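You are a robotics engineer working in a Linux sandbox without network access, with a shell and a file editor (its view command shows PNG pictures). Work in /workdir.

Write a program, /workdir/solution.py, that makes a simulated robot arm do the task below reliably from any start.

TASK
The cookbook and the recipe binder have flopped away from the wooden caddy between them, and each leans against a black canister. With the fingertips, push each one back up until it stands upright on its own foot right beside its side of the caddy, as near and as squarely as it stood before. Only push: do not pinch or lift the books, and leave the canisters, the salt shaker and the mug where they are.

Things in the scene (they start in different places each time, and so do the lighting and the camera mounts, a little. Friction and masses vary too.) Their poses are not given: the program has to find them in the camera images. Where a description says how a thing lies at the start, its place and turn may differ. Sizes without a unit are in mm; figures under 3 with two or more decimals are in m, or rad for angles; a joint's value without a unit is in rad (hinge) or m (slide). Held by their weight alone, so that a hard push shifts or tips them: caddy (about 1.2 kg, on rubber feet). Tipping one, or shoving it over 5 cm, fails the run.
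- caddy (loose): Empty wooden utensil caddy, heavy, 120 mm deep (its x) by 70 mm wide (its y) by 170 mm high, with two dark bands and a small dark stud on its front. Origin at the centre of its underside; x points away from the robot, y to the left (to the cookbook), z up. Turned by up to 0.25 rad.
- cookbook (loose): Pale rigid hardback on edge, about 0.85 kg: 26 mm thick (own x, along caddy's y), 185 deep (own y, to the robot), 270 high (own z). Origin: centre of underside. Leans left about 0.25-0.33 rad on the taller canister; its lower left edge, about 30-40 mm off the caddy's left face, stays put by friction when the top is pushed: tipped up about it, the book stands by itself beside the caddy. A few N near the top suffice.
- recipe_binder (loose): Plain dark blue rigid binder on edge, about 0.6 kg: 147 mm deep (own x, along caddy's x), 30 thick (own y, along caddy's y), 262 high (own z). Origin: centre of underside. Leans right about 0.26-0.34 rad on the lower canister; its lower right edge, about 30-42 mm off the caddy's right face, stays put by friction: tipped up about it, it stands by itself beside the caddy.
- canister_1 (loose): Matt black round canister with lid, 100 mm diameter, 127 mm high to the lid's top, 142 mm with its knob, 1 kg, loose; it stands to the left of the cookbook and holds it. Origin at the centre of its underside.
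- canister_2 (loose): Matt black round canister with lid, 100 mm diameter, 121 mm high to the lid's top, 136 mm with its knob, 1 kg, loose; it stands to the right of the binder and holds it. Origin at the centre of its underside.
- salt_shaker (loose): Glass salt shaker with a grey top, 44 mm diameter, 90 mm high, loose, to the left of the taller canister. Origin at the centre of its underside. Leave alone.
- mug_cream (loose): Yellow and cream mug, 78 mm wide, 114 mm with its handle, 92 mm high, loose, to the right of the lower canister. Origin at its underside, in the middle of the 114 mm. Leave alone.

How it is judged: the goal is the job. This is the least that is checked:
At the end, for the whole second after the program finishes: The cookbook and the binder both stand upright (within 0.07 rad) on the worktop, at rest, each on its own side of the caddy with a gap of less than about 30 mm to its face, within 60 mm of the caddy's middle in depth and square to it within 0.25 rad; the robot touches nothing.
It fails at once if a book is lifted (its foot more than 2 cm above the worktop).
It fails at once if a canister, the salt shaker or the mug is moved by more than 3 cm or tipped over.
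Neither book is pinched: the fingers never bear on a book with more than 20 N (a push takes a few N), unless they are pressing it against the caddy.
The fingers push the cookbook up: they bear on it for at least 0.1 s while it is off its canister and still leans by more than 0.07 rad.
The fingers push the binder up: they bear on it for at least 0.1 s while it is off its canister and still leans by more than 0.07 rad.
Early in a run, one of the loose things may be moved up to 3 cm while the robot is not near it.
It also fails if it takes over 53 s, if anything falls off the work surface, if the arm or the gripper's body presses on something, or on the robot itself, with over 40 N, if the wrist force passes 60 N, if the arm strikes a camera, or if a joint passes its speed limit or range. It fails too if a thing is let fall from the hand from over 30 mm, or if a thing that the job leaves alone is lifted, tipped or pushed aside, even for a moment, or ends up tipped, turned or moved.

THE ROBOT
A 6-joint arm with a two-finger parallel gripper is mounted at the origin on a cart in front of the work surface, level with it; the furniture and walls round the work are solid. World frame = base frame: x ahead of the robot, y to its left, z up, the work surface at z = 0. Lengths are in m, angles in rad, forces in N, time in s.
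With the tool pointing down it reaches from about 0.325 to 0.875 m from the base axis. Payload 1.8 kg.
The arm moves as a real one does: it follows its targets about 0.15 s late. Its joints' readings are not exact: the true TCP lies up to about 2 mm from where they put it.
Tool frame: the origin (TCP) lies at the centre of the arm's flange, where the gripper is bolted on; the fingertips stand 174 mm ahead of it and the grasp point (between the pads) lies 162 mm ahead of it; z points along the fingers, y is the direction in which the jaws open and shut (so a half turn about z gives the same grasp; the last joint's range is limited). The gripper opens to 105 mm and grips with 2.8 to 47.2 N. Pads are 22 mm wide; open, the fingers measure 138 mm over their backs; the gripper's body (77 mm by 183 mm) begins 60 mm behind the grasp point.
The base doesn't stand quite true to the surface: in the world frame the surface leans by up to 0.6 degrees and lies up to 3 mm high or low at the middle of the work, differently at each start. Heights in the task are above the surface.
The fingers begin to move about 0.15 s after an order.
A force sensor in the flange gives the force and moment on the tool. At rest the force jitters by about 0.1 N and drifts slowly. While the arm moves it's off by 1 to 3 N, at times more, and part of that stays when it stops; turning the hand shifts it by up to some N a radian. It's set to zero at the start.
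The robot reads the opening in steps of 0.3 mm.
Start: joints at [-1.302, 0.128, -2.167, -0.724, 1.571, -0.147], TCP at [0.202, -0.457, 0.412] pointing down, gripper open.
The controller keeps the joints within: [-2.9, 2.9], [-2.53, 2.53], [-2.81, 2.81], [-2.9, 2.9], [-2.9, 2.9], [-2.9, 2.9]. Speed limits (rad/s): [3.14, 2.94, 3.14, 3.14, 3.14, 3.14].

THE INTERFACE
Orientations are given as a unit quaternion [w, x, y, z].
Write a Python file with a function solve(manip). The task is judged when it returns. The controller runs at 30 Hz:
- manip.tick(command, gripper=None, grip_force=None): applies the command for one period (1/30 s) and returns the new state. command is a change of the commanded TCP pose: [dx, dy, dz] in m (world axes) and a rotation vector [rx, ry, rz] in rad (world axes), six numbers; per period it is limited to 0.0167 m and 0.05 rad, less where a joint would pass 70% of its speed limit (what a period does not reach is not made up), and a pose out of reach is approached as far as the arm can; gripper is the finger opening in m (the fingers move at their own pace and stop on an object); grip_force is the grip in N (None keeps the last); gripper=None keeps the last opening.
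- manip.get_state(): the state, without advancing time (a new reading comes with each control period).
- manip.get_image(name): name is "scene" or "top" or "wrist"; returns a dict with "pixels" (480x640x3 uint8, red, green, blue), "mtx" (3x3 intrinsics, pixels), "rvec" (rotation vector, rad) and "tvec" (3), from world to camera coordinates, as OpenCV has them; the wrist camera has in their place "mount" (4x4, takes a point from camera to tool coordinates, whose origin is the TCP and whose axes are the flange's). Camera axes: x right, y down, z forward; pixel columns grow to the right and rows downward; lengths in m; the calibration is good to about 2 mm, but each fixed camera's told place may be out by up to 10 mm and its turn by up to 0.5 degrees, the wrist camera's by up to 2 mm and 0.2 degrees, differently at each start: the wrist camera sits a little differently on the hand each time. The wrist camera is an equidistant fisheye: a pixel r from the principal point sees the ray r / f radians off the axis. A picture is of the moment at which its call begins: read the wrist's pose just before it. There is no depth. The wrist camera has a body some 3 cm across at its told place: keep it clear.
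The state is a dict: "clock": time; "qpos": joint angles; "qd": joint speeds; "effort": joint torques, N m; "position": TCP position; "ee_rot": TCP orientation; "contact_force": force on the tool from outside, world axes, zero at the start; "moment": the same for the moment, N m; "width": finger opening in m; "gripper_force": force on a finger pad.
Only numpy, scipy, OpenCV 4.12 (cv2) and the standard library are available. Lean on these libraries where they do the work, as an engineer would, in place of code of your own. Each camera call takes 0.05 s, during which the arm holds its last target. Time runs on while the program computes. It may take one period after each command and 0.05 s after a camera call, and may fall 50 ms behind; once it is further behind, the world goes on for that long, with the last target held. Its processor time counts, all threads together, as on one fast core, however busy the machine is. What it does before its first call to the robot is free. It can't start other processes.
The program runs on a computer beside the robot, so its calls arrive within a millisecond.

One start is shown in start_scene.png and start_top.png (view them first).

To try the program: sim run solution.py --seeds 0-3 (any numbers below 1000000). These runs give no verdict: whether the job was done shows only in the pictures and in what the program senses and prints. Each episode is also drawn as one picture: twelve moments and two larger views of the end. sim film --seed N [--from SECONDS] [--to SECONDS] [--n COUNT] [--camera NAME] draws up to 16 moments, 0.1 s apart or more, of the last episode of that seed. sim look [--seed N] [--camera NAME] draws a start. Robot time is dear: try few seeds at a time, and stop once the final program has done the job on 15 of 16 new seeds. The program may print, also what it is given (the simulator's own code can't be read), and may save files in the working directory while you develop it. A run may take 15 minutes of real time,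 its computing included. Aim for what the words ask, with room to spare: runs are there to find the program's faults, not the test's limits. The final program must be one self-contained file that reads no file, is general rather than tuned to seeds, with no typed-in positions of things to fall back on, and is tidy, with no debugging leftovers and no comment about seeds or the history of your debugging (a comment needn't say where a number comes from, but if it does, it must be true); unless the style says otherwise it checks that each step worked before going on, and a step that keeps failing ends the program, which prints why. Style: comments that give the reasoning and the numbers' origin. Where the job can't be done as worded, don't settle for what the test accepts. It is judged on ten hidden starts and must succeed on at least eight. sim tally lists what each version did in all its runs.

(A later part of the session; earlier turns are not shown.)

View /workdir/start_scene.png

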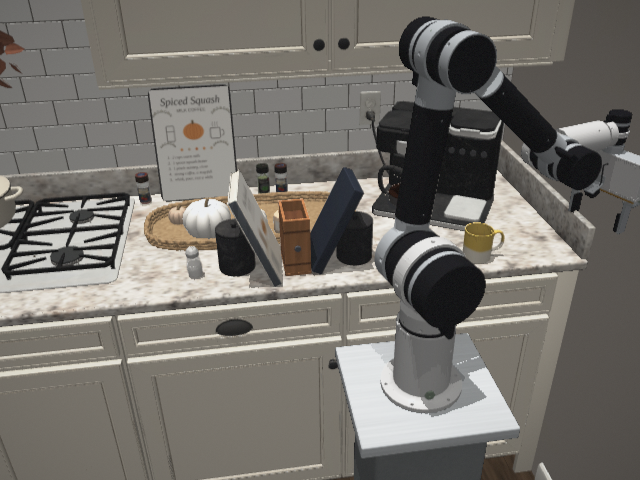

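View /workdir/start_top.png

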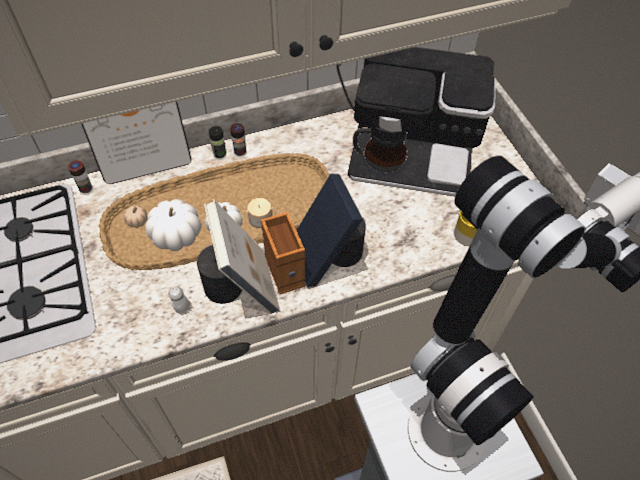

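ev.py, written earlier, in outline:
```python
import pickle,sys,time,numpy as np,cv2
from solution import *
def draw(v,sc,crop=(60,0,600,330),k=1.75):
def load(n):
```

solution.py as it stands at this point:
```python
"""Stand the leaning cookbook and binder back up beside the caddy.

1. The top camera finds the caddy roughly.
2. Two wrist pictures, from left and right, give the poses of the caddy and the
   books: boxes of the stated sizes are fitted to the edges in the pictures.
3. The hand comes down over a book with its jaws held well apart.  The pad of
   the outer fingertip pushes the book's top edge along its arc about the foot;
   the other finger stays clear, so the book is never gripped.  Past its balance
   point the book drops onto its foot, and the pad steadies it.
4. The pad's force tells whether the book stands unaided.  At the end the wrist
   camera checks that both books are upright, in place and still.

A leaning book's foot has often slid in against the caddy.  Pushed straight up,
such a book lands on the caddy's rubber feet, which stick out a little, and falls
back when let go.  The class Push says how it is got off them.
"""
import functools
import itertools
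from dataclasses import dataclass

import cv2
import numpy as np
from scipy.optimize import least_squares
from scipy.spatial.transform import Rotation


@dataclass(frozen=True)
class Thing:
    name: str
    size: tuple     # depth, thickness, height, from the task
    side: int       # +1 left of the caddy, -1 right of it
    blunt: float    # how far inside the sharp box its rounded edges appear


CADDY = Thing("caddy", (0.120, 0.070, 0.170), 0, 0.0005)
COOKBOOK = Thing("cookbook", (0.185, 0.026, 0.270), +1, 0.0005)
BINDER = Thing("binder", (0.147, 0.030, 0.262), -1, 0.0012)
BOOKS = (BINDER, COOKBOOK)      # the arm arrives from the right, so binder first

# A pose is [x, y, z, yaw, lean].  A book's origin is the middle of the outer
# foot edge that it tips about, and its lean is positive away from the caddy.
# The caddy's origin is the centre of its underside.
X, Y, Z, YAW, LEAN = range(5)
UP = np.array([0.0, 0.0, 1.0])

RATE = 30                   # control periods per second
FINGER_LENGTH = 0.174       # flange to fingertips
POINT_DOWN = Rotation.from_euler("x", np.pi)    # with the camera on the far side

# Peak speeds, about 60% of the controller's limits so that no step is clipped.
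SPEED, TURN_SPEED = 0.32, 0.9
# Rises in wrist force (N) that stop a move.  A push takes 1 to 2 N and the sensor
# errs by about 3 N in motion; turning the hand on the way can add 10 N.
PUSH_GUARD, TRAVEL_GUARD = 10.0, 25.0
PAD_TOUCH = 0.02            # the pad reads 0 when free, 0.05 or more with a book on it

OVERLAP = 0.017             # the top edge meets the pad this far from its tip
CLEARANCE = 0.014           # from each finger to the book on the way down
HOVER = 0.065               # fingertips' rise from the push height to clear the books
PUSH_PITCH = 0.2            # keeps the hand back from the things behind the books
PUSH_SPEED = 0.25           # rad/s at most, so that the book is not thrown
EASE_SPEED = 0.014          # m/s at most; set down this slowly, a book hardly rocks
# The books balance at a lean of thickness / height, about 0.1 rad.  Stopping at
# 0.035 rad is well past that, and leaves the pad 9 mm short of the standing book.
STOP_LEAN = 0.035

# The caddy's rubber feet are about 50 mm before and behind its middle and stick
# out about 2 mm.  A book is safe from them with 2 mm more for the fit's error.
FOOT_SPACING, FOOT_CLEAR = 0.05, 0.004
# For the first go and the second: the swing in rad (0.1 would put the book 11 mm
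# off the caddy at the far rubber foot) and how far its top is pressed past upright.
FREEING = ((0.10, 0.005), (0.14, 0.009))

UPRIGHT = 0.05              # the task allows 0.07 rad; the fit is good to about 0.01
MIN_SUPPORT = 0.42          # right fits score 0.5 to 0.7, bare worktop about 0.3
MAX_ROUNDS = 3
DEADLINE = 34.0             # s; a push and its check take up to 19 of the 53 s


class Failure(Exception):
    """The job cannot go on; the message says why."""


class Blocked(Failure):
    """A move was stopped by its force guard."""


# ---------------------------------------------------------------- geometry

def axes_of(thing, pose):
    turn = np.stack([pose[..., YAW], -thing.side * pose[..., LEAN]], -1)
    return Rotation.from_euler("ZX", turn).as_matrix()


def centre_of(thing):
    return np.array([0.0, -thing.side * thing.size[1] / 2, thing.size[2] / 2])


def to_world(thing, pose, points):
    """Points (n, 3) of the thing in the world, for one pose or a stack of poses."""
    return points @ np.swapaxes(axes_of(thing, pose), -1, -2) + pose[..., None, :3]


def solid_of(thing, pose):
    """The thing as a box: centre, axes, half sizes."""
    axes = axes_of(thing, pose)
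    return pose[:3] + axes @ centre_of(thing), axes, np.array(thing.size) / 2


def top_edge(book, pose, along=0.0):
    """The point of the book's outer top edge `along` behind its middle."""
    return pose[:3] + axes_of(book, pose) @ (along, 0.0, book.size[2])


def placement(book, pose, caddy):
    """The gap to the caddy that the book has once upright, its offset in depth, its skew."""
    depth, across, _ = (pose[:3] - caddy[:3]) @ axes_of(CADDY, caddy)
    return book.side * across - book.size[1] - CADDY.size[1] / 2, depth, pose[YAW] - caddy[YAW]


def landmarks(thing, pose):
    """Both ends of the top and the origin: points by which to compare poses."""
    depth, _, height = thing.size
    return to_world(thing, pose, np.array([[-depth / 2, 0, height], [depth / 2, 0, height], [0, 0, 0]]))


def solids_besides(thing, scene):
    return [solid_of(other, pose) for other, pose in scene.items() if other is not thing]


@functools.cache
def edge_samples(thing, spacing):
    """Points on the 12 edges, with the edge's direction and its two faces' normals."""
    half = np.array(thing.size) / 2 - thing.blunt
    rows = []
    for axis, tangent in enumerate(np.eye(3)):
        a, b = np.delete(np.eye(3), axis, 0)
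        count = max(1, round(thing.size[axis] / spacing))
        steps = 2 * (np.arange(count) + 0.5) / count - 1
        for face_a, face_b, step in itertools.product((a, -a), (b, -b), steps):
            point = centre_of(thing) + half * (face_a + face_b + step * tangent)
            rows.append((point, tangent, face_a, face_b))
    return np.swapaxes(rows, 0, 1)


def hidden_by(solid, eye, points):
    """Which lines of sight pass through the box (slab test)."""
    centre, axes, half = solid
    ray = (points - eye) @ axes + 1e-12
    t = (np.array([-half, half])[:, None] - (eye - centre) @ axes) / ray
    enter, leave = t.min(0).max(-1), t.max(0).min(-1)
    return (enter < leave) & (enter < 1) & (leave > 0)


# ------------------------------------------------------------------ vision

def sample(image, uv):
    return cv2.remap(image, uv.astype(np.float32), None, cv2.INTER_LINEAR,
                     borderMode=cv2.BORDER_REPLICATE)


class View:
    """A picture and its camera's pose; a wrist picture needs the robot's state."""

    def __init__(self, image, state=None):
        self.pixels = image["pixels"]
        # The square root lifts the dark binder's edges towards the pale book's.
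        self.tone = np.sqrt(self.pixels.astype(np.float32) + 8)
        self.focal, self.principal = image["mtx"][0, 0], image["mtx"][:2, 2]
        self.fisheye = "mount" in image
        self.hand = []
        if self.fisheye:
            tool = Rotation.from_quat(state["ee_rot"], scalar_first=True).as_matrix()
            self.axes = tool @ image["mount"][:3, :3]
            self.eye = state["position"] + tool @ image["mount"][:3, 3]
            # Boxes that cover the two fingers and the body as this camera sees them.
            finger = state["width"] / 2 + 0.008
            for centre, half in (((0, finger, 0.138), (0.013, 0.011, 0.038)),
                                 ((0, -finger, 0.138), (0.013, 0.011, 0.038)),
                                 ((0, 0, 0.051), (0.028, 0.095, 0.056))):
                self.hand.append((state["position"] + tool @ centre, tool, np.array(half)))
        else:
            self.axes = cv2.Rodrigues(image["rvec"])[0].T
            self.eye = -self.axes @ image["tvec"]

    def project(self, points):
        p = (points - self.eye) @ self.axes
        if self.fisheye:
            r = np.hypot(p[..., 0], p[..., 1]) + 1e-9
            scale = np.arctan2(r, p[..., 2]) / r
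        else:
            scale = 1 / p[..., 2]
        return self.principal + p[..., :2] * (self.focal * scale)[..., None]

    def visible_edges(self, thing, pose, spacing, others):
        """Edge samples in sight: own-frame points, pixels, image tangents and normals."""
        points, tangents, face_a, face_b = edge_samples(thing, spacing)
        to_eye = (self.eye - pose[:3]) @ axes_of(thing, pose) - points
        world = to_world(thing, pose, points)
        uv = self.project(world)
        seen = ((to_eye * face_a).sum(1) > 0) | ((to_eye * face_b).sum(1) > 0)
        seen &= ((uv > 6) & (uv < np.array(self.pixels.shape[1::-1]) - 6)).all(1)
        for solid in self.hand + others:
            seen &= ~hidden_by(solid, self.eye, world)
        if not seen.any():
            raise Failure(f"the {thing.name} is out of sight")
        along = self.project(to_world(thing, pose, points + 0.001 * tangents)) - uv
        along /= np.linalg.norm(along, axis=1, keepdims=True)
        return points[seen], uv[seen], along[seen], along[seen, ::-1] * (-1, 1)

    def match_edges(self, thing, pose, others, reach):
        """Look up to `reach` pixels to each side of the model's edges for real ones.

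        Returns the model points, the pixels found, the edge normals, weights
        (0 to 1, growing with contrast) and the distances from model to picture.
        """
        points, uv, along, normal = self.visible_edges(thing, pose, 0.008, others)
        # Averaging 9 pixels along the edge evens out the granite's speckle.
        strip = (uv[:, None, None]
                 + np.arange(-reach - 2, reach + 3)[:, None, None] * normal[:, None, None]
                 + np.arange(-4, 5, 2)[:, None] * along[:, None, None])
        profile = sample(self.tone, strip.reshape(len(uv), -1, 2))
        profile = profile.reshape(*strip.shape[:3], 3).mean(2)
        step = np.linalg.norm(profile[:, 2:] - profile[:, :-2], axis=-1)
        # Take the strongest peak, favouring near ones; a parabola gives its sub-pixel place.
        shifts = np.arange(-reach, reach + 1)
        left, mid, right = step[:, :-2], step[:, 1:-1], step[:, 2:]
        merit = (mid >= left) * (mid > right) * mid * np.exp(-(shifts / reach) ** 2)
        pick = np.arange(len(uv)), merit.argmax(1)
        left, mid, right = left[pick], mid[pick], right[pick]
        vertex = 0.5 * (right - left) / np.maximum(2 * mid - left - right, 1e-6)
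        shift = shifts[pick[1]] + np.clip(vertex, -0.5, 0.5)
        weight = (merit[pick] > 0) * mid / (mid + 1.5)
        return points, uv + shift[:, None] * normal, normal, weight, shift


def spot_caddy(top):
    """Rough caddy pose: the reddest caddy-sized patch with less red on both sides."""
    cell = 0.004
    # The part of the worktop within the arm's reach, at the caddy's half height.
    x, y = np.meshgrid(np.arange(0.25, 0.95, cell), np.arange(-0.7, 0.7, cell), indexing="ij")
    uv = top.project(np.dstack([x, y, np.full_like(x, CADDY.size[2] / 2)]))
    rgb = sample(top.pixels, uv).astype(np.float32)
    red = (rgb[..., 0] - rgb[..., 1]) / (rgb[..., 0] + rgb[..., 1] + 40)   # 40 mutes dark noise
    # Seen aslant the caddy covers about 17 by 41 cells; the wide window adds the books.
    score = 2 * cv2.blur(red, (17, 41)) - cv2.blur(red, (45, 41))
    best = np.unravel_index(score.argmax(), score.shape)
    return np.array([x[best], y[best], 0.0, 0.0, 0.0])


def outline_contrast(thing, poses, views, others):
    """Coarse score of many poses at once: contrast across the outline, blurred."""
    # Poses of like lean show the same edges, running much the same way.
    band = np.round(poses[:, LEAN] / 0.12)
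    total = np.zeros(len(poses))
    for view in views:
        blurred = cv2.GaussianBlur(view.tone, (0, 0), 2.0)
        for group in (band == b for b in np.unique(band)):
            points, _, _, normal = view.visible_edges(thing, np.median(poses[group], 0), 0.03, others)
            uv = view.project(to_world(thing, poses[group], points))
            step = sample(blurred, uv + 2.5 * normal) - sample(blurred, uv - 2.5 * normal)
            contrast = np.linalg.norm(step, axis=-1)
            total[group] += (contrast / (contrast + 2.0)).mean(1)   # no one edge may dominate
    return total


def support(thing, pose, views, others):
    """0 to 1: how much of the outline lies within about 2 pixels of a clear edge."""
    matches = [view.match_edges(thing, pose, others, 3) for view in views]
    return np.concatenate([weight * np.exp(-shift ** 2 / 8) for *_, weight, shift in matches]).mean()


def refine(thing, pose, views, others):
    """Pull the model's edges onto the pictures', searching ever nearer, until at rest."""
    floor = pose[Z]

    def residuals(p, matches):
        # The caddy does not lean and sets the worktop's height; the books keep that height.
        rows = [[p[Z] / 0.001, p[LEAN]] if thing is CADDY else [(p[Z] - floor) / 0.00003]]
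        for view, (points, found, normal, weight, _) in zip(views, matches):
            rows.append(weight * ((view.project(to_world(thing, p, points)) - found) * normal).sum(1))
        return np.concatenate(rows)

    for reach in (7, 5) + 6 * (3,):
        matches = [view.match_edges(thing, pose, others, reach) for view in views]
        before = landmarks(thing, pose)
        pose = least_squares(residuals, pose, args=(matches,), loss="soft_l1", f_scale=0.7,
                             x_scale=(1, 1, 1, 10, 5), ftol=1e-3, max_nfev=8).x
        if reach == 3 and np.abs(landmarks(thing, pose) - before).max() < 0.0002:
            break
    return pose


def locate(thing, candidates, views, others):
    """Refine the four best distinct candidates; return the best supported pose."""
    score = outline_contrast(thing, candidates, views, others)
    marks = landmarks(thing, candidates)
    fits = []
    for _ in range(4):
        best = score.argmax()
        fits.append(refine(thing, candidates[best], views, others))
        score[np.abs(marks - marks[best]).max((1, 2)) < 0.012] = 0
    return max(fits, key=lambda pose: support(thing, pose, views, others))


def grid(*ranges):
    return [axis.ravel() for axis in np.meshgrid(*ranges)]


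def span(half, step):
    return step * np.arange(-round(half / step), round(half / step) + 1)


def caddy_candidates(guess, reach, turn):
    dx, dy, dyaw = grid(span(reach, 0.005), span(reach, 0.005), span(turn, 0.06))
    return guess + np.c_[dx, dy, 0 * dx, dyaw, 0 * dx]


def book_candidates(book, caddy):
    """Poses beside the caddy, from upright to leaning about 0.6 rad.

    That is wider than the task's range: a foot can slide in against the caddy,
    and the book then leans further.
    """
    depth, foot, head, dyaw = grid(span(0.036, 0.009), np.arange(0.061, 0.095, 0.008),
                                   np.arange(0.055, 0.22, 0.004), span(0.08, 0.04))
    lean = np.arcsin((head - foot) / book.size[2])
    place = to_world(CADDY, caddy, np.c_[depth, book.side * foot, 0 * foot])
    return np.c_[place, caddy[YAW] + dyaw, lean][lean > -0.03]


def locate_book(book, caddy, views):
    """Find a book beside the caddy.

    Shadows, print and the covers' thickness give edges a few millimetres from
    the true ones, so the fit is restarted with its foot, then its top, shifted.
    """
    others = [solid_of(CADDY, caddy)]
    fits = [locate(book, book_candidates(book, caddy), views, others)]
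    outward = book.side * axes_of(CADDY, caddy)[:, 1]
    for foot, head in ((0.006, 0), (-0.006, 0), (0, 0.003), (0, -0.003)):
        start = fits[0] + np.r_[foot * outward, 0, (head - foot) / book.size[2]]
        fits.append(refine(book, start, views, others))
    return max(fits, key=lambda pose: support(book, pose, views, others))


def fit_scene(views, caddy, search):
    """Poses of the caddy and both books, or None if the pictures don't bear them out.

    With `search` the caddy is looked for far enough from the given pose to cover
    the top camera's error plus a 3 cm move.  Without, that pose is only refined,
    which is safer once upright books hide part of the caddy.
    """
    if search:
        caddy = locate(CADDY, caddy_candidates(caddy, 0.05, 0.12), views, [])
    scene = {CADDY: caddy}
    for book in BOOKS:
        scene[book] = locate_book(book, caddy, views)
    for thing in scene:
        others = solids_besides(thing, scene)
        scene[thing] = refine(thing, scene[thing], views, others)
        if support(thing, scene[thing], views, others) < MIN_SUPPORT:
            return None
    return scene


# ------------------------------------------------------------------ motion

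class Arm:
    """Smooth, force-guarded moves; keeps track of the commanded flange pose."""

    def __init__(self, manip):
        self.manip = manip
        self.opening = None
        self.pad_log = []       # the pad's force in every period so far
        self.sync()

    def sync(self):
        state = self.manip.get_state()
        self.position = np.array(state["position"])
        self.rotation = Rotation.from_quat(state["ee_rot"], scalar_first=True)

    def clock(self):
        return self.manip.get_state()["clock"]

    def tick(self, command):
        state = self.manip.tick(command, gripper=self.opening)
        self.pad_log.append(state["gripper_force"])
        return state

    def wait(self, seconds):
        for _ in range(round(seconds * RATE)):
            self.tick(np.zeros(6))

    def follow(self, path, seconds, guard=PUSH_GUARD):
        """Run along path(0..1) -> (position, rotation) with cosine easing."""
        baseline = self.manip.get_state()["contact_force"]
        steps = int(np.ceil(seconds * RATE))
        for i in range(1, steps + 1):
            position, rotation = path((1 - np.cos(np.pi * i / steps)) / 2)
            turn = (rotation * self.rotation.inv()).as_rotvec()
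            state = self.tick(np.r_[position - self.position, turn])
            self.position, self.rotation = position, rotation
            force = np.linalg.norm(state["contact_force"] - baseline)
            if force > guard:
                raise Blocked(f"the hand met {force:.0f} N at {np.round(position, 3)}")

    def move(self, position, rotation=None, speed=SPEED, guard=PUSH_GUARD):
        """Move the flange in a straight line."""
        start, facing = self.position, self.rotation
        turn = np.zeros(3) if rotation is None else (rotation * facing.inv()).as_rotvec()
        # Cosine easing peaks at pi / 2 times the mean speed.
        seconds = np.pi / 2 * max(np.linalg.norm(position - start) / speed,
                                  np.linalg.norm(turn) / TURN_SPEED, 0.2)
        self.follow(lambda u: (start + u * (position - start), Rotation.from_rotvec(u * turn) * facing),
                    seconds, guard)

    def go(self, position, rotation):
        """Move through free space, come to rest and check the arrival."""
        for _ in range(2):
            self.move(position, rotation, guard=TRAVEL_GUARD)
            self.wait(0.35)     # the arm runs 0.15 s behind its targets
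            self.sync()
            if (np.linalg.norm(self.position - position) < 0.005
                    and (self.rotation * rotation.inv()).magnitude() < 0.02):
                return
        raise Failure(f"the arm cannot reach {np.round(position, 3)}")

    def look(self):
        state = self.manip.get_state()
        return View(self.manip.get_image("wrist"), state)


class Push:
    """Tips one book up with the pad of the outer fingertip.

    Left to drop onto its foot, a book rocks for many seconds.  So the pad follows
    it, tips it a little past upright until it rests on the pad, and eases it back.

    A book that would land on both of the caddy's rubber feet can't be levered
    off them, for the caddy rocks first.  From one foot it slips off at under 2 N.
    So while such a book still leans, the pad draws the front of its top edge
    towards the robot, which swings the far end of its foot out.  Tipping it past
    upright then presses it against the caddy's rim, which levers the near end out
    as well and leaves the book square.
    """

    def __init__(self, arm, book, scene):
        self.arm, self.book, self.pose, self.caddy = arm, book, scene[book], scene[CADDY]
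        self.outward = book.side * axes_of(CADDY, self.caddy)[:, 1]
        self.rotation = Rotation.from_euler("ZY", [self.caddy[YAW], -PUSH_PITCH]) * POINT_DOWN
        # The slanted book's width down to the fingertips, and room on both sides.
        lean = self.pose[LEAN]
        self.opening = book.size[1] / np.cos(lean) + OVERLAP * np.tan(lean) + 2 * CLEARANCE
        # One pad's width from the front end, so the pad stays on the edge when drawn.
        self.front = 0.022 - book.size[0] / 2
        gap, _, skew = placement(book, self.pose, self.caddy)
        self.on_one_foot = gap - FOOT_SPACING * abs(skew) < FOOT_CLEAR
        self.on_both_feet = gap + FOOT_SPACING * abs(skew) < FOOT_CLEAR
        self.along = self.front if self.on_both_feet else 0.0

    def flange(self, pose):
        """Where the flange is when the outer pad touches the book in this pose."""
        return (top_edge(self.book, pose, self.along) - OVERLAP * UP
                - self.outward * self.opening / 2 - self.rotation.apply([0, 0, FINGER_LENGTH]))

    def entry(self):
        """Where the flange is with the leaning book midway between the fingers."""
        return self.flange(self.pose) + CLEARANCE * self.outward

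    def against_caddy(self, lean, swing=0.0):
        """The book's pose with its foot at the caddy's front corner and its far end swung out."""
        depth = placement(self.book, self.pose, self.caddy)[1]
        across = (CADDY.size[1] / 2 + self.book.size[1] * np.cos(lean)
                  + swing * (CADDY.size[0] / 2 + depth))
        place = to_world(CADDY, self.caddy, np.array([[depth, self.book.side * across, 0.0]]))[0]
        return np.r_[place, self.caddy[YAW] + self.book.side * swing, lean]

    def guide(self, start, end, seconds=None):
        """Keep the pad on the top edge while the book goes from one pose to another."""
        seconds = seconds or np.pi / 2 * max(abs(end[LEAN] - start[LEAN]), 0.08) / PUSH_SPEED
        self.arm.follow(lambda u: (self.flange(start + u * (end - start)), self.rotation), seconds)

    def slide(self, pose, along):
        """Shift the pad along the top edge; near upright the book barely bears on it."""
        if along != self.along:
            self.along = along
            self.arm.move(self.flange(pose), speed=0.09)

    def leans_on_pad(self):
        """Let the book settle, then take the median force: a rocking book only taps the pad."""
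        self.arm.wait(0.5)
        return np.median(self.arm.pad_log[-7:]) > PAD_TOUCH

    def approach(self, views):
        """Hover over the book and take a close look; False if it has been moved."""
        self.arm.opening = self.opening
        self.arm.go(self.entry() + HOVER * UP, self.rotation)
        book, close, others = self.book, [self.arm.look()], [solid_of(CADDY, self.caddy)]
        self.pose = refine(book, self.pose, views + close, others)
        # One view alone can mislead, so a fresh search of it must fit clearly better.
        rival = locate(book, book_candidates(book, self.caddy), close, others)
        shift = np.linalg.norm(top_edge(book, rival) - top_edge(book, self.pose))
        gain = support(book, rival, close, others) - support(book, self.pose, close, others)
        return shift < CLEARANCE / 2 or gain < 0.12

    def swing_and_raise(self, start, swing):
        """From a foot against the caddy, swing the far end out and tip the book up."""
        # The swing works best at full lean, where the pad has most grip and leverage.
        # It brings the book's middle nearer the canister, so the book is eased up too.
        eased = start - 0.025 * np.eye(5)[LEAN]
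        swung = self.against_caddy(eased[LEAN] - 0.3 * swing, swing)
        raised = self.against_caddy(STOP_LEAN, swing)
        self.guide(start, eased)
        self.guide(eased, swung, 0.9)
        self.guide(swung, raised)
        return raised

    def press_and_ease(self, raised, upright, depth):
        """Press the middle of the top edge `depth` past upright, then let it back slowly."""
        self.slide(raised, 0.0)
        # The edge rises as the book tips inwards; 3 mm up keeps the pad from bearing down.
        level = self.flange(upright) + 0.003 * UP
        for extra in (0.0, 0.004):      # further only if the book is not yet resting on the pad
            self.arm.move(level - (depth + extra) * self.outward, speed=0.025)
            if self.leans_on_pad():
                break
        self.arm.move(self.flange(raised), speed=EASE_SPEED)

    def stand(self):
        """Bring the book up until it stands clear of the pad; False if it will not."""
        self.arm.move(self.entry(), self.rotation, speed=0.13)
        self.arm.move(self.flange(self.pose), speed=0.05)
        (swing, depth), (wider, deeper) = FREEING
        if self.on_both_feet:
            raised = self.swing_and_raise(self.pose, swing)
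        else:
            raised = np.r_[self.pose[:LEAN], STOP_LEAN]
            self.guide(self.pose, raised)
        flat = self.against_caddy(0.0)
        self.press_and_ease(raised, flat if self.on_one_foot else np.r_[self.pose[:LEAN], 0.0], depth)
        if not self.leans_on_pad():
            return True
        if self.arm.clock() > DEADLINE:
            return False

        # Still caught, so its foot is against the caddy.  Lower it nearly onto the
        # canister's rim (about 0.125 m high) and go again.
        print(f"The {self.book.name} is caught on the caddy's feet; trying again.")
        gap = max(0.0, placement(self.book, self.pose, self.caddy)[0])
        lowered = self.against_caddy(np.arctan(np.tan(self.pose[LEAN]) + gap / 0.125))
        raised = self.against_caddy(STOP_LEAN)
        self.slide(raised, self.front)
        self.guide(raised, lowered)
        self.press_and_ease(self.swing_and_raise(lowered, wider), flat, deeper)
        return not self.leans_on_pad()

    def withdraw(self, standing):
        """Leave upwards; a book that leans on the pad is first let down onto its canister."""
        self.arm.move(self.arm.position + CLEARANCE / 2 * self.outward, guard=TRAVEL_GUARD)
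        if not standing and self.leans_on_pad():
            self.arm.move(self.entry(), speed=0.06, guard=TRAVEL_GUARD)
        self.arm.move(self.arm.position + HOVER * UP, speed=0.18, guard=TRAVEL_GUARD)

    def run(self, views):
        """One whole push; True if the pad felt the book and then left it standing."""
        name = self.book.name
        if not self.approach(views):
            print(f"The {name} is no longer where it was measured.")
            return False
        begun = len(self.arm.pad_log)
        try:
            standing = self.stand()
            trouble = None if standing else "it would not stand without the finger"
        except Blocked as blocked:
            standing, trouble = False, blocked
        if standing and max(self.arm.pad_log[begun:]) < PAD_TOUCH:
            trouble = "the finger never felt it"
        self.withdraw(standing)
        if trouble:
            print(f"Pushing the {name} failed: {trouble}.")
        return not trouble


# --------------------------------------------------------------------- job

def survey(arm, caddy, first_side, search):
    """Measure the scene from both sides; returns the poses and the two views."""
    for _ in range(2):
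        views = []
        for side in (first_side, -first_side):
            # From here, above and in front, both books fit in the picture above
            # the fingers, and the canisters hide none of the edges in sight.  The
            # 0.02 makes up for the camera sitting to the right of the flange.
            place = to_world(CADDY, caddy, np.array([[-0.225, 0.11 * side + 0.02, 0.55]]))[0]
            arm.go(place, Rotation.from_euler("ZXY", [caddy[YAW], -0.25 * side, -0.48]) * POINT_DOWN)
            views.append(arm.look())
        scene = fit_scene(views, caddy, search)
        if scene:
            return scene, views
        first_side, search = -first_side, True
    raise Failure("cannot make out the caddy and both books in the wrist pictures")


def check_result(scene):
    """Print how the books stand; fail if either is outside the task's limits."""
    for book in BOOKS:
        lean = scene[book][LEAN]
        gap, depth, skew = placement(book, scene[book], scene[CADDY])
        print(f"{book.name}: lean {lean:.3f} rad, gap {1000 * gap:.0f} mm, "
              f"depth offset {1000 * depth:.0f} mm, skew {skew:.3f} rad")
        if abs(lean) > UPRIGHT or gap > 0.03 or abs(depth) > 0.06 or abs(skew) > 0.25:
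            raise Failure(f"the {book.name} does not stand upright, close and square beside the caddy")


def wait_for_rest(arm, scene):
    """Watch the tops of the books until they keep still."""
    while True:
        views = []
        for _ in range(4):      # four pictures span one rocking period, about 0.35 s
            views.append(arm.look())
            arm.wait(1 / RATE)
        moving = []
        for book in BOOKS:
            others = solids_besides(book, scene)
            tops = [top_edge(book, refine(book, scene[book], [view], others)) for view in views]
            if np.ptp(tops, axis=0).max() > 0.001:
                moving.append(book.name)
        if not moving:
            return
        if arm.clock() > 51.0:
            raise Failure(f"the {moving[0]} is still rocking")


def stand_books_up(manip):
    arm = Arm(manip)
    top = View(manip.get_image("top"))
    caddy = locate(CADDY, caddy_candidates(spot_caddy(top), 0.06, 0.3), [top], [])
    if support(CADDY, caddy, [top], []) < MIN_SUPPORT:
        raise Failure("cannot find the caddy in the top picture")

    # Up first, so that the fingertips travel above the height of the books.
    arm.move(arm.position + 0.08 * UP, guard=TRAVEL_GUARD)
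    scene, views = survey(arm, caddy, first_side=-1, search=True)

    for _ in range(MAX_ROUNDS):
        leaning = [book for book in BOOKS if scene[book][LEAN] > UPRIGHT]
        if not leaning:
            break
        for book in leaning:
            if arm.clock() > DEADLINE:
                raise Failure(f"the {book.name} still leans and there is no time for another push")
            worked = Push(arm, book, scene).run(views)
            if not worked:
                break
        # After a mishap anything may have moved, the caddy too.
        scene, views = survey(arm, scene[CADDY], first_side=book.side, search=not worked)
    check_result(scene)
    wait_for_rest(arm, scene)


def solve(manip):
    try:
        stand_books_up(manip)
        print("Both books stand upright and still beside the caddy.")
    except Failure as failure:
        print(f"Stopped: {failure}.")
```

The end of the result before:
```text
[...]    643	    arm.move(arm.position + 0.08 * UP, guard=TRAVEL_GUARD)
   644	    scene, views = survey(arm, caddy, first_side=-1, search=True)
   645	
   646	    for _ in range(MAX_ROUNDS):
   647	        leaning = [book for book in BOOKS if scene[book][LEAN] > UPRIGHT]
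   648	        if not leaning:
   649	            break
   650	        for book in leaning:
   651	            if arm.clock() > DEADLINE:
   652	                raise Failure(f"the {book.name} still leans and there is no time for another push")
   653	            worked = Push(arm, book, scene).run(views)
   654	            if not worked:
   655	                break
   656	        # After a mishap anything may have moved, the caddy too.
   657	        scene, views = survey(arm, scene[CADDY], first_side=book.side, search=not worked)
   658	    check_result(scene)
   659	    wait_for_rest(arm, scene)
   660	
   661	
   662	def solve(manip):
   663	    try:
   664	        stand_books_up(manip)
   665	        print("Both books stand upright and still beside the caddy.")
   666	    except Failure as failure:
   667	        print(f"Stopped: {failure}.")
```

```bash
cd /workdir; python3 - <<'E'
s=open('solution.py').read()
def rep(a,b):
    global s
    assert s.count(a)==1,a
    s=s.replace(a,b)
rep("X, Y, Z, YAW, LEAN = range(5)","Z, YAW, LEAN = 2, 3, 4")
rep("MIN_SUPPORT = 0.42          # right fits score 0.5 to 0.7, bare worktop about 0.3","MIN_SUPPORT = 0.40          # right fits score about 0.5 to 0.7, far-off ones below 0.4")
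rep("it slips off at under 2 N.","it slips off at about 2 N.")
rep("# The part of the worktop within the arm's reach, at the caddy's half height.","# Search a little more than the arm's reach, in the plane at the caddy's half height.")
rep("# Poses of like lean","# Poses of similar lean")
rep('''    depth, foot, head, dyaw = grid(''','''    # Foot and head are distances from the caddy's middle; 0.061 is a book flat against it.
    depth, foot, head, dyaw = grid(''')
rep("MAX_ROUNDS = 3\n","MAX_ROUNDS = 3              # of pushing and measuring again\n")
open('solution.py','w').write(s)
E
sim run solution.py --seeds 100-107
```

```text
seed 100: ran (29.73 s, 1.28 s of it while the program computed)
  peaks (forces smoothed over 0.04 s; joint_speed as a share of its limit): {'wrist_N': 1.75, 'joint_speed': 0.32}
  printed:
    binder: lean -0.003 rad, gap 11 mm, depth offset -6 mm, skew -0.002 rad
    cookbook: lean -0.001 rad, gap 8 mm, depth offset 1 mm, skew -0.004 rad
    Both books stand upright and still beside the caddy.
seed 101: ran (32.97 s, 1.32 s of it while the program computed)
  peaks (forces smoothed over 0.04 s; joint_speed as a share of its limit): {'wrist_N': 3.02, 'joint_speed': 0.39}
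  printed:
    binder: lean -0.008 rad, gap 3 mm, depth offset 1 mm, skew 0.001 rad
    cookbook: lean 0.006 rad, gap 7 mm, depth offset 3 mm, skew 0.008 rad
    Both books stand upright and still beside the caddy.
seed 102: ran (32.47 s, 1.26 s of it while the program computed)
  peaks (forces smoothed over 0.04 s; joint_speed as a share of its limit): {'wrist_N': 2.96, 'joint_speed': 0.38}
  printed:
    binder: lean 0.002 rad, gap 9 mm, depth offset -8 mm, skew 0.004 rad
    cookbook: lean -0.003 rad, gap 9 mm, depth offset 6 mm, skew 0.008 rad
    Both books stand upright and still beside the caddy.
seed 103: ran (37.04 s, 1.43 s of it while the program computed)
  peaks (forces smoothed over 0.04 s; joint_speed as a share of its limit): {'wrist_N': 3.39, 'joint_speed': 0.37}
  printed:
    binder: lean -0.001 rad, gap 2 mm, depth offset 10 mm, skew 0.003 rad
    cookbook: lean -0.000 rad, gap 4 mm, depth offset 9 mm, skew 0.003 rad
    Both books stand upright and still beside the caddy.
seed 104: ran (32.22 s, 1.27 s of it while the program computed)
  peaks (forces smoothed over 0.04 s; joint_speed as a share of its limit): {'wrist_N': 2.4, 'joint_speed': 0.37}
  printed:
    binder: lean 0.001 rad, gap 4 mm, depth offset -16 mm, skew 0.001 rad
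    cookbook: lean -0.002 rad, gap 10 mm, depth offset -1 mm, skew -0.024 rad
    Both books stand upright and still beside the caddy.
seed 105: ran (33.78 s, 1.3 s of it while the program computed)
  peaks (forces smoothed over 0.04 s; joint_speed as a share of its limit): {'wrist_N': 3.23, 'joint_speed': 0.36}
  printed:
    binder: lean -0.003 rad, gap 1 mm, depth offset 5 mm, skew 0.002 rad
    cookbook: lean 0.002 rad, gap 8 mm, depth offset -4 mm, skew 0.004 rad
    Both books stand upright and still beside the caddy.
seed 106: ran (32.69 s, 1.31 s of it while the program computed)
  peaks (forces smoothed over 0.04 s; joint_speed as a share of its limit): {'wrist_N': 3.37, 'joint_speed': 0.34}
  printed:
    binder: lean 0.005 rad, gap 3 mm, depth offset 13 mm, skew -0.006 rad
    cookbook: lean -0.007 rad, gap 13 mm, depth offset -9 mm, skew -0.014 rad
    Both books stand upright and still beside the caddy.
seed 107: ran (32.58 s, 1.33 s of it while the program computed)
  peaks (forces smoothed over 0.04 s; joint_speed as a share of its limit): {'wrist_N': 2.95, 'joint_speed': 0.36}
  printed:
    binder: lean -0.003 rad, gap 3 mm, depth offset -10 mm, skew 0.003 rad
    cookbook: lean 0.002 rad, gap 7 mm, depth offset -0 mm, skew 0.024 rad
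    Both books stand upright and still beside the caddy.
seed 100 drawn, picture: /workdir/pics/film_32_100.png
seed 101 drawn, picture: /workdir/pics/film_32_101.png
seed 102 drawn, picture: /workdir/pics/film_32_102.png
seed 103 drawn, picture: /workdir/pics/film_32_103.png
seed 104 drawn, picture: /workdir/pics/film_32_104.png
seed 105 drawn, picture: /workdir/pics/film_32_105.png
seed 106 drawn, picture: /workdir/pics/film_32_106.png
seed 107 drawn, picture: /workdir/pics/film_32_107.png
8 run
```

```bash
cd /workdir; sim run solution.py --seeds 108-115; python3 - <<'E'
import cv2,numpy as np,glob
for name,seeds in (('m',range(100,108)),('m2',range(108,116))):
    T=[]
    for s in seeds:
        im=cv2.imread(glob.glob(f'pics/film_*_{s}.png')[0]);T.append(np.hstack([im[715:985,110:530],im[760:1030,720:1140]]))
    cv2.imwrite(f'pics/{name}.png',np.vstack([np.hstack(T[i:i+2]) for i in range(0,8,2)]))
E
```

View /workdir/pics/m.png

View /workdir/pics/m2.png

```text
seed 108: ran (32.32 s, 1.37 s of it while the program computed)
  peaks (forces smoothed over 0.04 s; joint_speed as a share of its limit): {'wrist_N': 2.61, 'joint_speed': 0.34}
  printed:
    binder: lean 0.003 rad, gap 2 mm, depth offset -0 mm, skew 0.003 rad
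    cookbook: lean -0.005 rad, gap 11 mm, depth offset -10 mm, skew 0.001 rad
    Both books stand upright and still beside the caddy.
seed 109: ran (43.76 s, 1.41 s of it while the program computed)
  peaks (forces smoothed over 0.04 s; joint_speed as a share of its limit): {'wrist_N': 3.22, 'joint_speed': 0.37}
  printed:
    The cookbook is caught on the caddy's feet; trying again.
    binder: lean -0.011 rad, gap 3 mm, depth offset -17 mm, skew 0.002 rad
    cookbook: lean 0.010 rad, gap 8 mm, depth offset -6 mm, skew 0.001 rad
    Both books stand upright and still beside the caddy.
seed 110: ran (32.63 s, 1.38 s of it while the program computed)
  peaks (forces smoothed over 0.04 s; joint_speed as a share of its limit): {'wrist_N': 3.88, 'joint_speed': 0.42}
  printed:
    binder: lean -0.000 rad, gap 3 mm, depth offset -6 mm, skew 0.002 rad
    cookbook: lean -0.006 rad, gap 9 mm, depth offset -2 mm, skew 0.019 rad
    Both books stand upright and still beside the caddy.
seed 111: ran (32.9 s, 1.28 s of it while the program computed)
  peaks (forces smoothed over 0.04 s; joint_speed as a share of its limit): {'wrist_N': 2.82, 'joint_speed': 0.39}
  printed:
    binder: lean -0.007 rad, gap 8 mm, depth offset -8 mm, skew 0.012 rad
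    cookbook: lean 0.005 rad, gap 7 mm, depth offset 6 mm, skew 0.006 rad
    Both books stand upright and still beside the caddy.
seed 112: ran (37.18 s, 1.26 s of it while the program computed)
  peaks (forces smoothed over 0.04 s; joint_speed as a share of its limit): {'wrist_N': 3.27, 'joint_speed': 0.39}
  printed:
    binder: lean -0.008 rad, gap 3 mm, depth offset -3 mm, skew 0.002 rad
    cookbook: lean 0.004 rad, gap 2 mm, depth offset -14 mm, skew 0.002 rad
    Both books stand upright and still beside the caddy.
seed 113: ran (29.11 s, 1.29 s of it while the program computed)
  peaks (forces smoothed over 0.04 s; joint_speed as a share of its limit): {'wrist_N': 2.44, 'joint_speed': 0.41}
  printed:
    binder: lean -0.000 rad, gap 3 mm, depth offset -17 mm, skew 0.002 rad
    cookbook: lean -0.001 rad, gap 13 mm, depth offset -1 mm, skew -0.019 rad
    Both books stand upright and still beside the caddy.
seed 114: ran (32.39 s, 1.27 s of it while the program computed)
  peaks (forces smoothed over 0.04 s; joint_speed as a share of its limit): {'wrist_N': 2.68, 'joint_speed': 0.36}
  printed:
    binder: lean -0.008 rad, gap 4 mm, depth offset -5 mm, skew 0.002 rad
    cookbook: lean 0.007 rad, gap 9 mm, depth offset -10 mm, skew -0.017 rad
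    Both books stand upright and still beside the caddy.
seed 115: ran (32.26 s, 1.34 s of it while the program computed)
  peaks (forces smoothed over 0.04 s; joint_speed as a share of its limit): {'wrist_N': 2.52, 'joint_speed': 0.36}
  printed:
    binder: lean -0.002 rad, gap 3 mm, depth offset -10 mm, skew 0.010 rad
    cookbook: lean 0.002 rad, gap 8 mm, depth offset -12 mm, skew -0.001 rad
    Both books stand upright and still beside the caddy.
seed 108 drawn, picture: /workdir/pics/film_40_108.png
seed 109 drawn, picture: /workdir/pics/film_40_109.png
seed 110 drawn, picture: /workdir/pics/film_40_110.png
seed 111 drawn, picture: /workdir/pics/film_40_111.png
seed 112 drawn, picture: /workdir/pics/film_40_112.png
seed 113 drawn, picture: /workdir/pics/film_40_113.png
seed 114 drawn, picture: /workdir/pics/film_40_114.png
seed 115 drawn, picture: /workdir/pics/film_40_115.png
8 run
```

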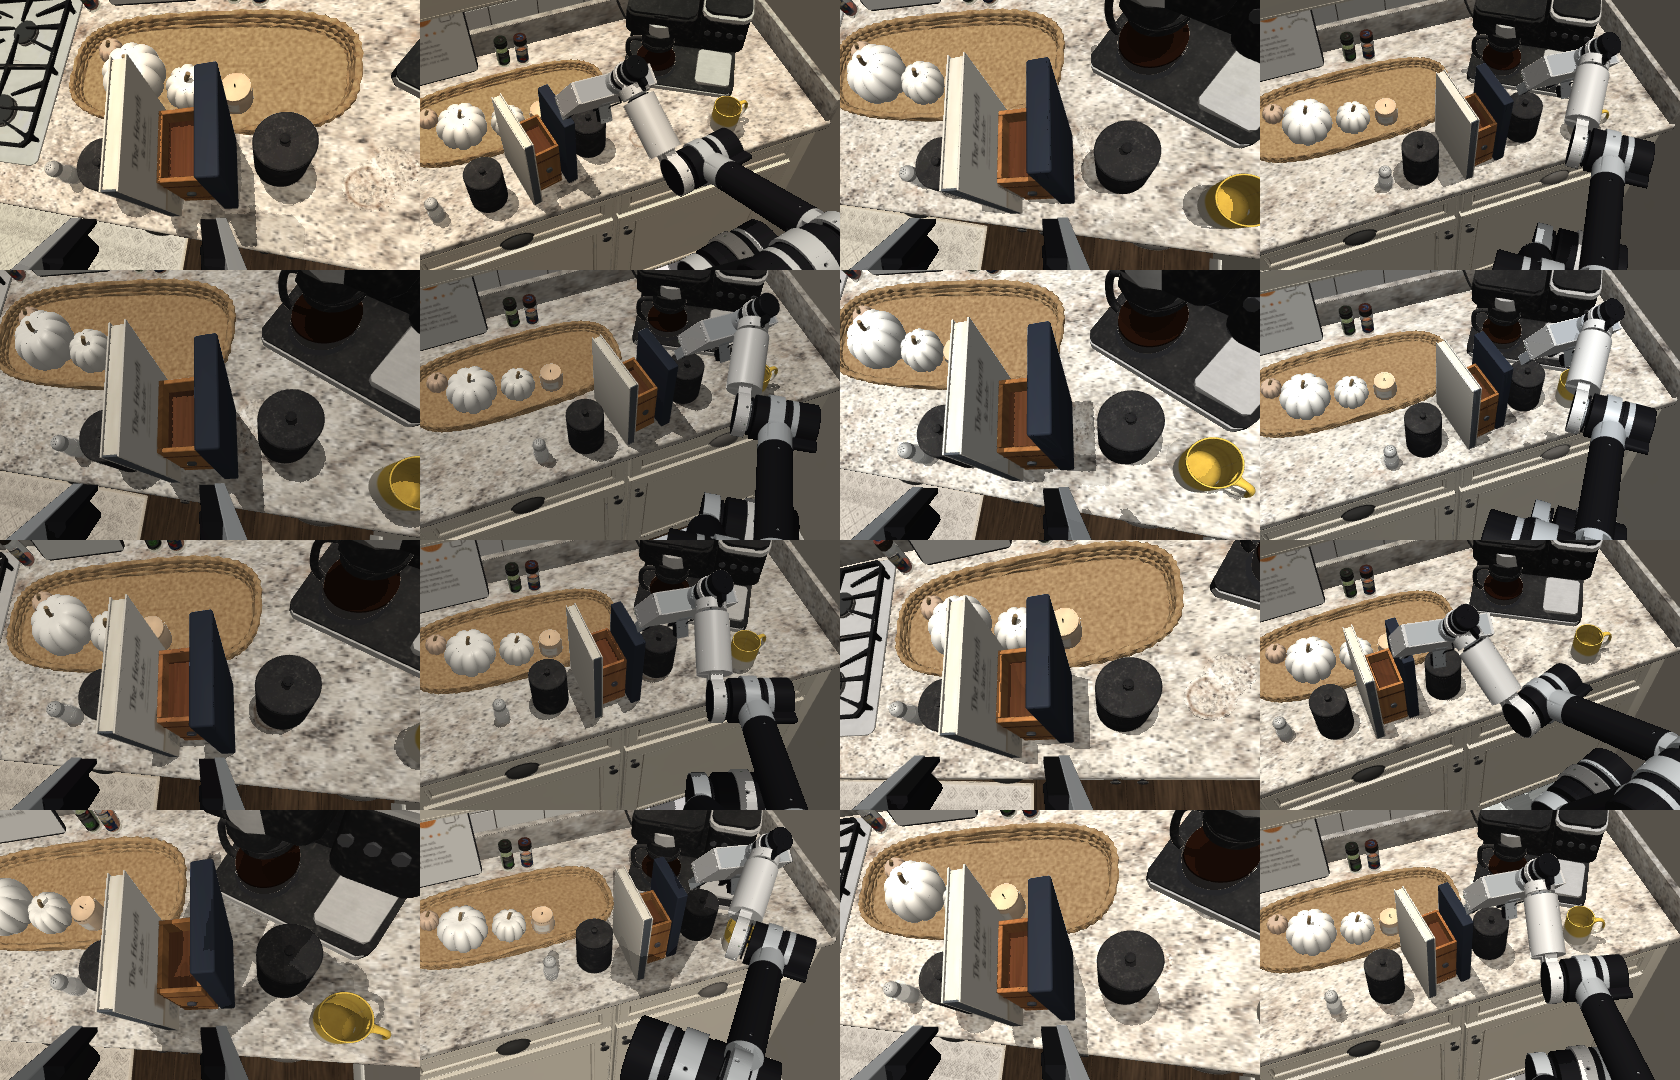

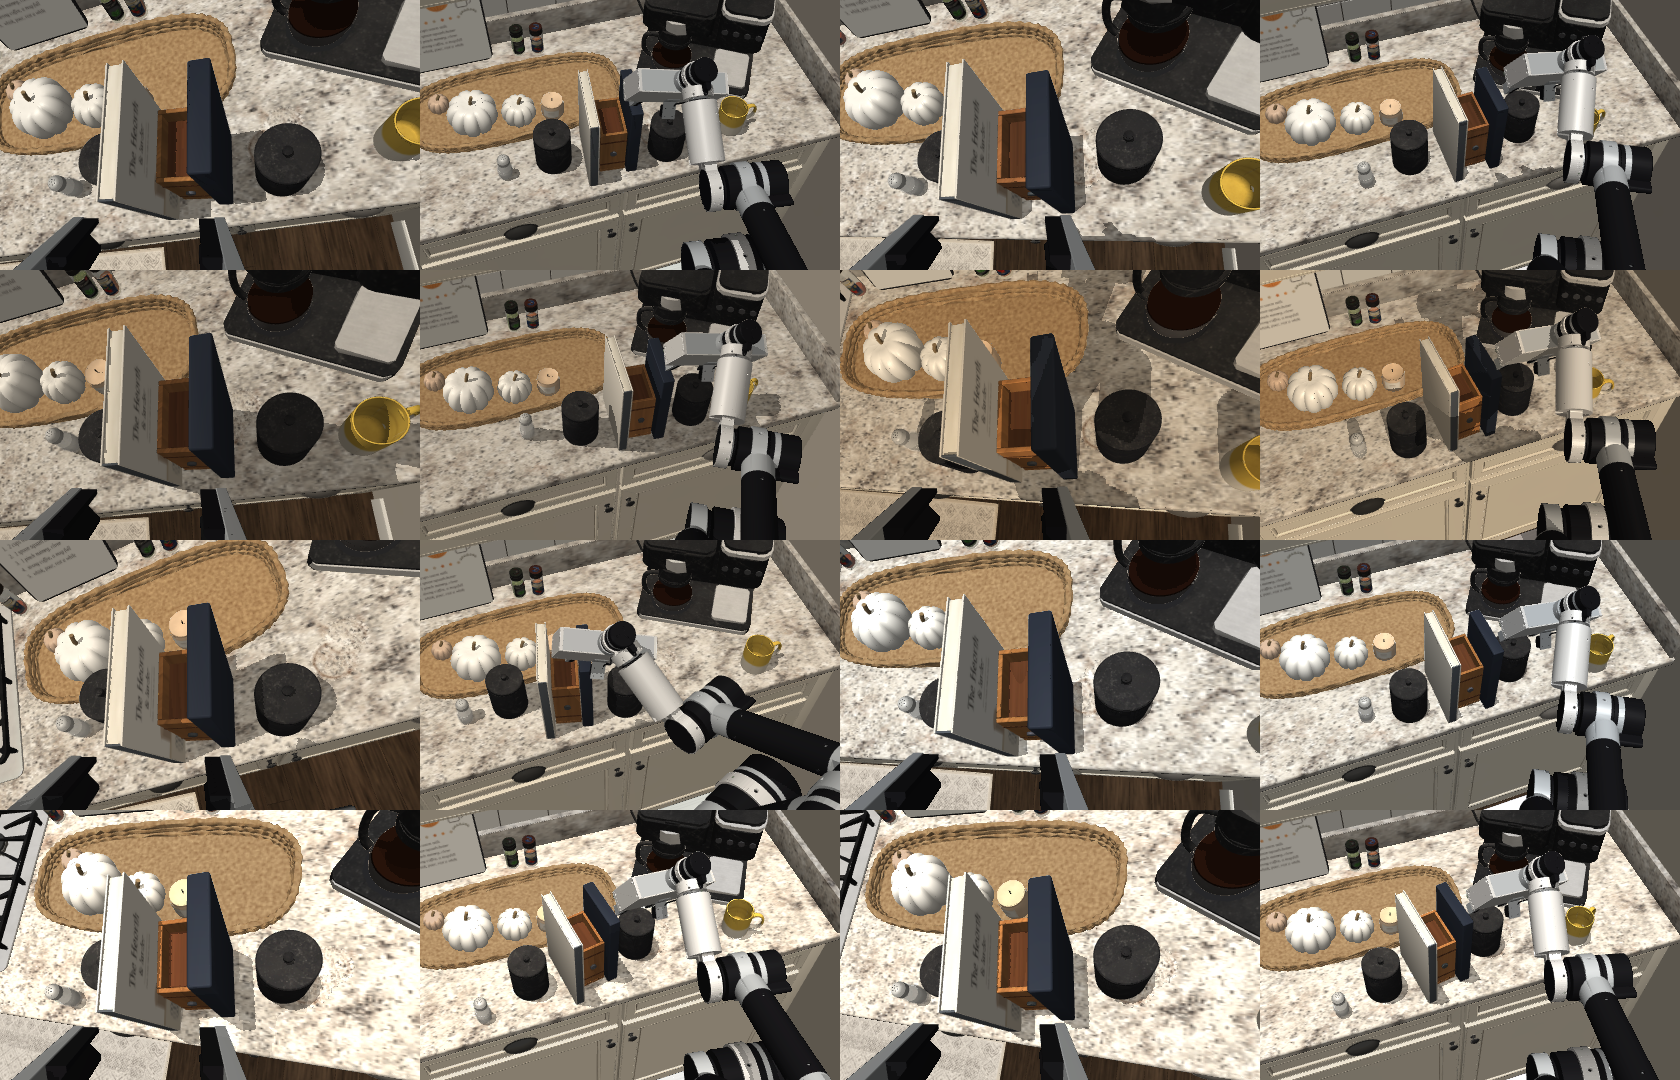

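```bash
cd /workdir; rm -f pics/part_*; for s in $(seq 100 115); do sim film --seed $s --n 2 --camera top >/dev/null; done; python3 - <<'E'
import cv2,numpy as np,glob
T=[]
for s in range(100,116):
    im=cv2.imread(glob.glob(f'pics/part_*_{s}.png')[0]);h,w=im.shape[:2]
    if s==100: print(im.shape)
    tw=h*4//3;a,b=im[:,:tw,1],im[:,tw:2*tw,1];k=tw/640
    o=np.dstack([a,b,b])[int(160*k):int(340*k):,int(120*k):int(500*k)];T.append(cv2.resize(o,(494,234),interpolation=cv2.INTER_CUBIC))
cv2.imwrite('pics/m.png',np.vstack([np.hstack(T[i:i+4]) for i in range(0,16,4)]))
E
cat > t11.py <<'E'
from ev import *
# free all three rotations: a book perched on one rubber foot would be pitched by about 0.03 rad
for n in (14,15,18,19,20,21):
    d,V=load(n);sc={t:d['scenes'][-1][t.name] for t in (CADDY,BINDER,COOKBOOK)}
    S=[i for i,v in enumerate(d['views']) if v[0]=='wrist' and v[1]['position'][2]>0.53];vs=[V[i] for i in S[2:4]];out=[]
    for t in (CADDY,BINDER):
        m=[v.match_edges(t,sc[t],solids_besides(t,sc),3) for v in vs]
        f=lambda p:np.concatenate([k[3]*((v.project(to_world(t,sc[t],Rotation.from_rotvec(p[3:]).apply(k[0])+p[:3]))-k[1])*k[2]).sum(1) for v,k in zip(vs,m)])
        out.append(least_squares(f,np.zeros(6),loss='soft_l1').x[4])
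    print(n,'gap %.1f'%(placement(BINDER,sc[BINDER],sc[CADDY])[0]*1e3),'pitch caddy %.3f binder %.3f'%tuple(out))
E
python3 t11.py; sim tally
```

View /workdir/pics/m.png

```text
(450, 1200, 3)
14 gap 1.5 pitch caddy -0.001 binder -0.001
15 gap 2.6 pitch caddy -0.009 binder -0.009
18 gap 4.3 pitch caddy 0.006 binder 0.004
19 gap 1.5 pitch caddy -0.003 binder -0.009
20 gap 4.6 pitch caddy -0.001 binder -0.002
21 gap 4.7 pitch caddy -0.006 binder -0.007
version 1, probe0.py: 1 runs, on seeds 2; peak wrist force 0 N, highest fall 0 mm, largest shift of a thing to be left alone 0 mm
version 2, probe1.py: 1 runs, on seeds 2; peak wrist force 1 N, highest fall 0 mm, largest shift of a thing to be left alone 0 mm
version 3, dev.py: 1 runs, on seeds 2; peak wrist force 5 N, highest fall 0 mm, largest shift of a thing to be left alone 27 mm
version 4, dev.py: 1 runs, on seeds 1; peak wrist force 10 N, highest fall 0 mm, largest shift of a thing to be left alone 1 mm
version 5, dev.py: 6 runs, on seeds 16-21; peak wrist force 2 N, highest fall 0 mm, largest shift of a thing to be left alone 0 mm
version 6, dev.py: 3 runs, on seeds 17-19; peak wrist force 9 N, highest fall 0 mm, largest shift of a thing to be left alone 4 mm
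version 7, dev.py: 2 runs, on seeds 18,20; peak wrist force 3 N, highest fall 0 mm, largest shift of a thing to be left alone 0 mm
version 8, dev.py: 4 runs, on seeds 2,16,21,30; peak wrist force 3 N, highest fall 0 mm, largest shift of a thing to be left alone 0 mm
version 9, dev.py: 4 runs, on seeds 16,20-21,31; peak wrist force 3 N, highest fall 0 mm, largest shift of a thing to be left alone 0 mm
version 10, dev.py: 1 runs, on seeds 18; peak wrist force 3 N, highest fall 0 mm, largest shift of a thing to be left alone 0 mm
version 11, solution.py as it stands: 16 runs, on seeds 100-115; peak wrist force 4 N, highest fall 0 mm, largest shift of a thing to be left alone 1 mm
```

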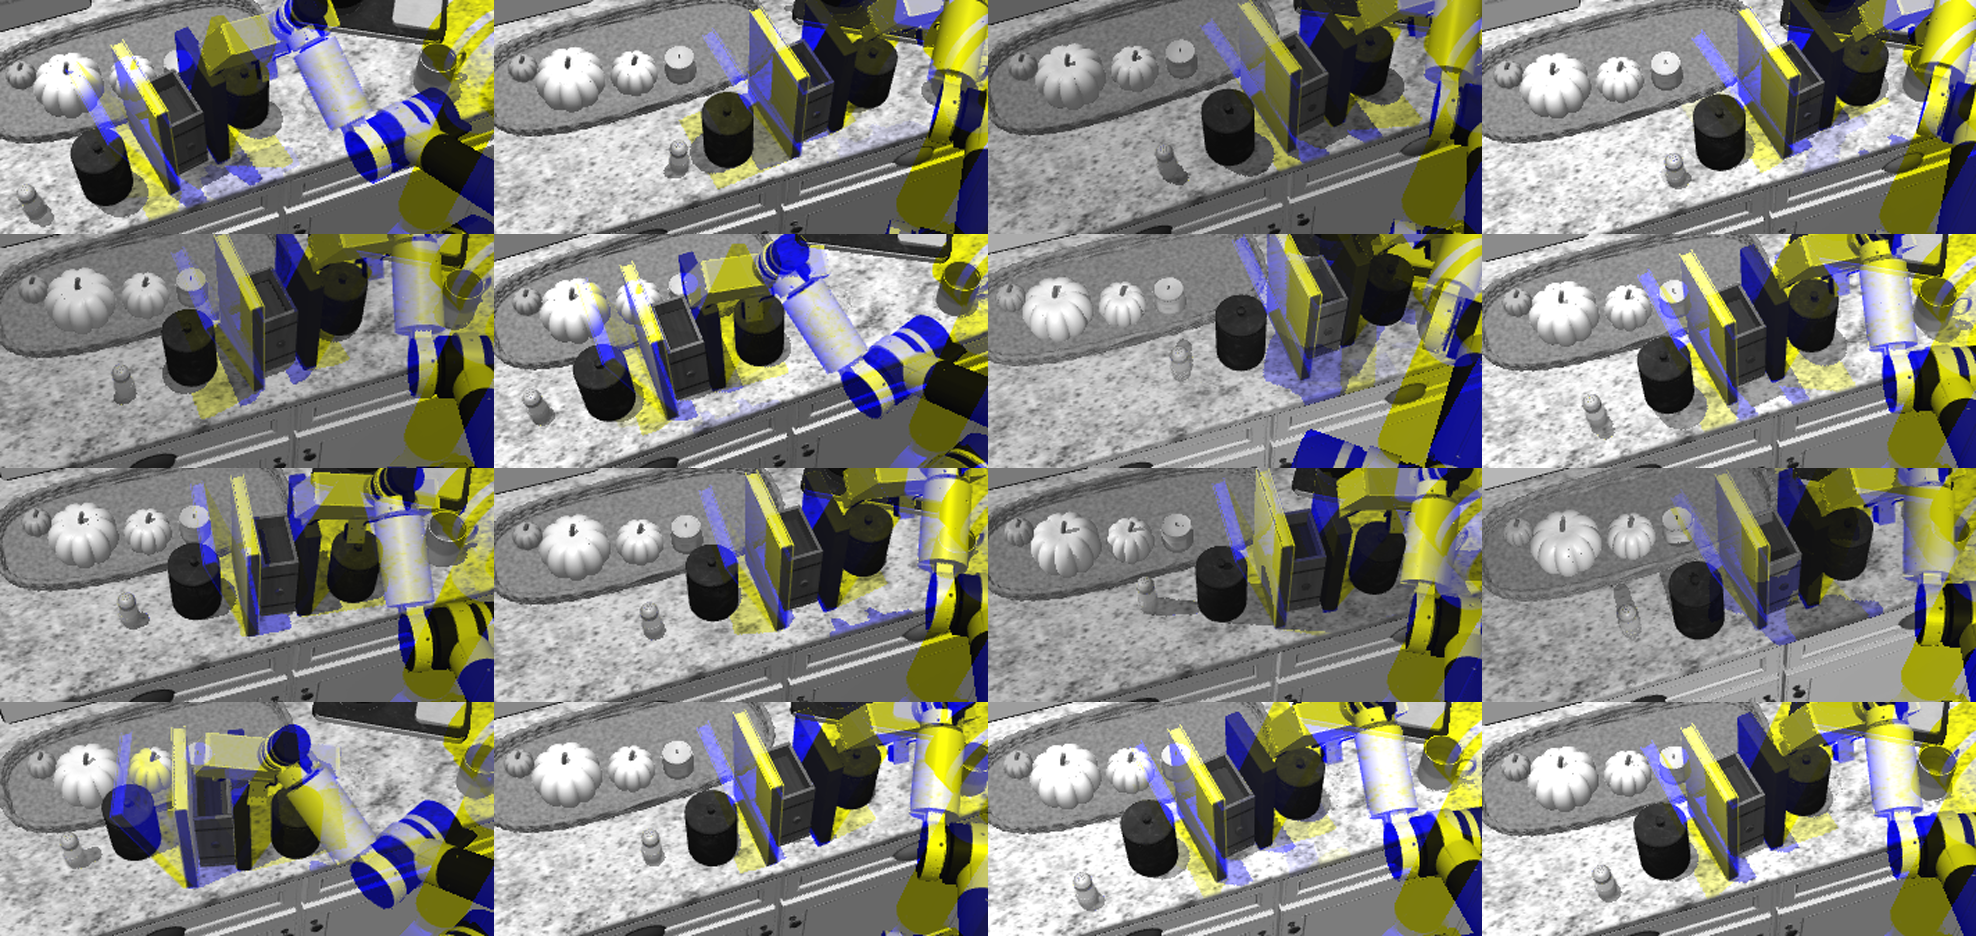

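```bash
cd /workdir; mkdir -p scratch; for f in *.py; do [ $f = solution.py ] || mv $f scratch/; done; mv data tops scratch/; rm -rf __pycache__; ls; sim tally | tail -1
```

```text
pics
scratch
solution.py
start_scene.png
start_top.png
version 11, solution.py as it stands: 16 runs, on seeds 100-115; peak wrist force 4 N, highest fall 0 mm, largest shift of a thing to be left alone 1 mm
```

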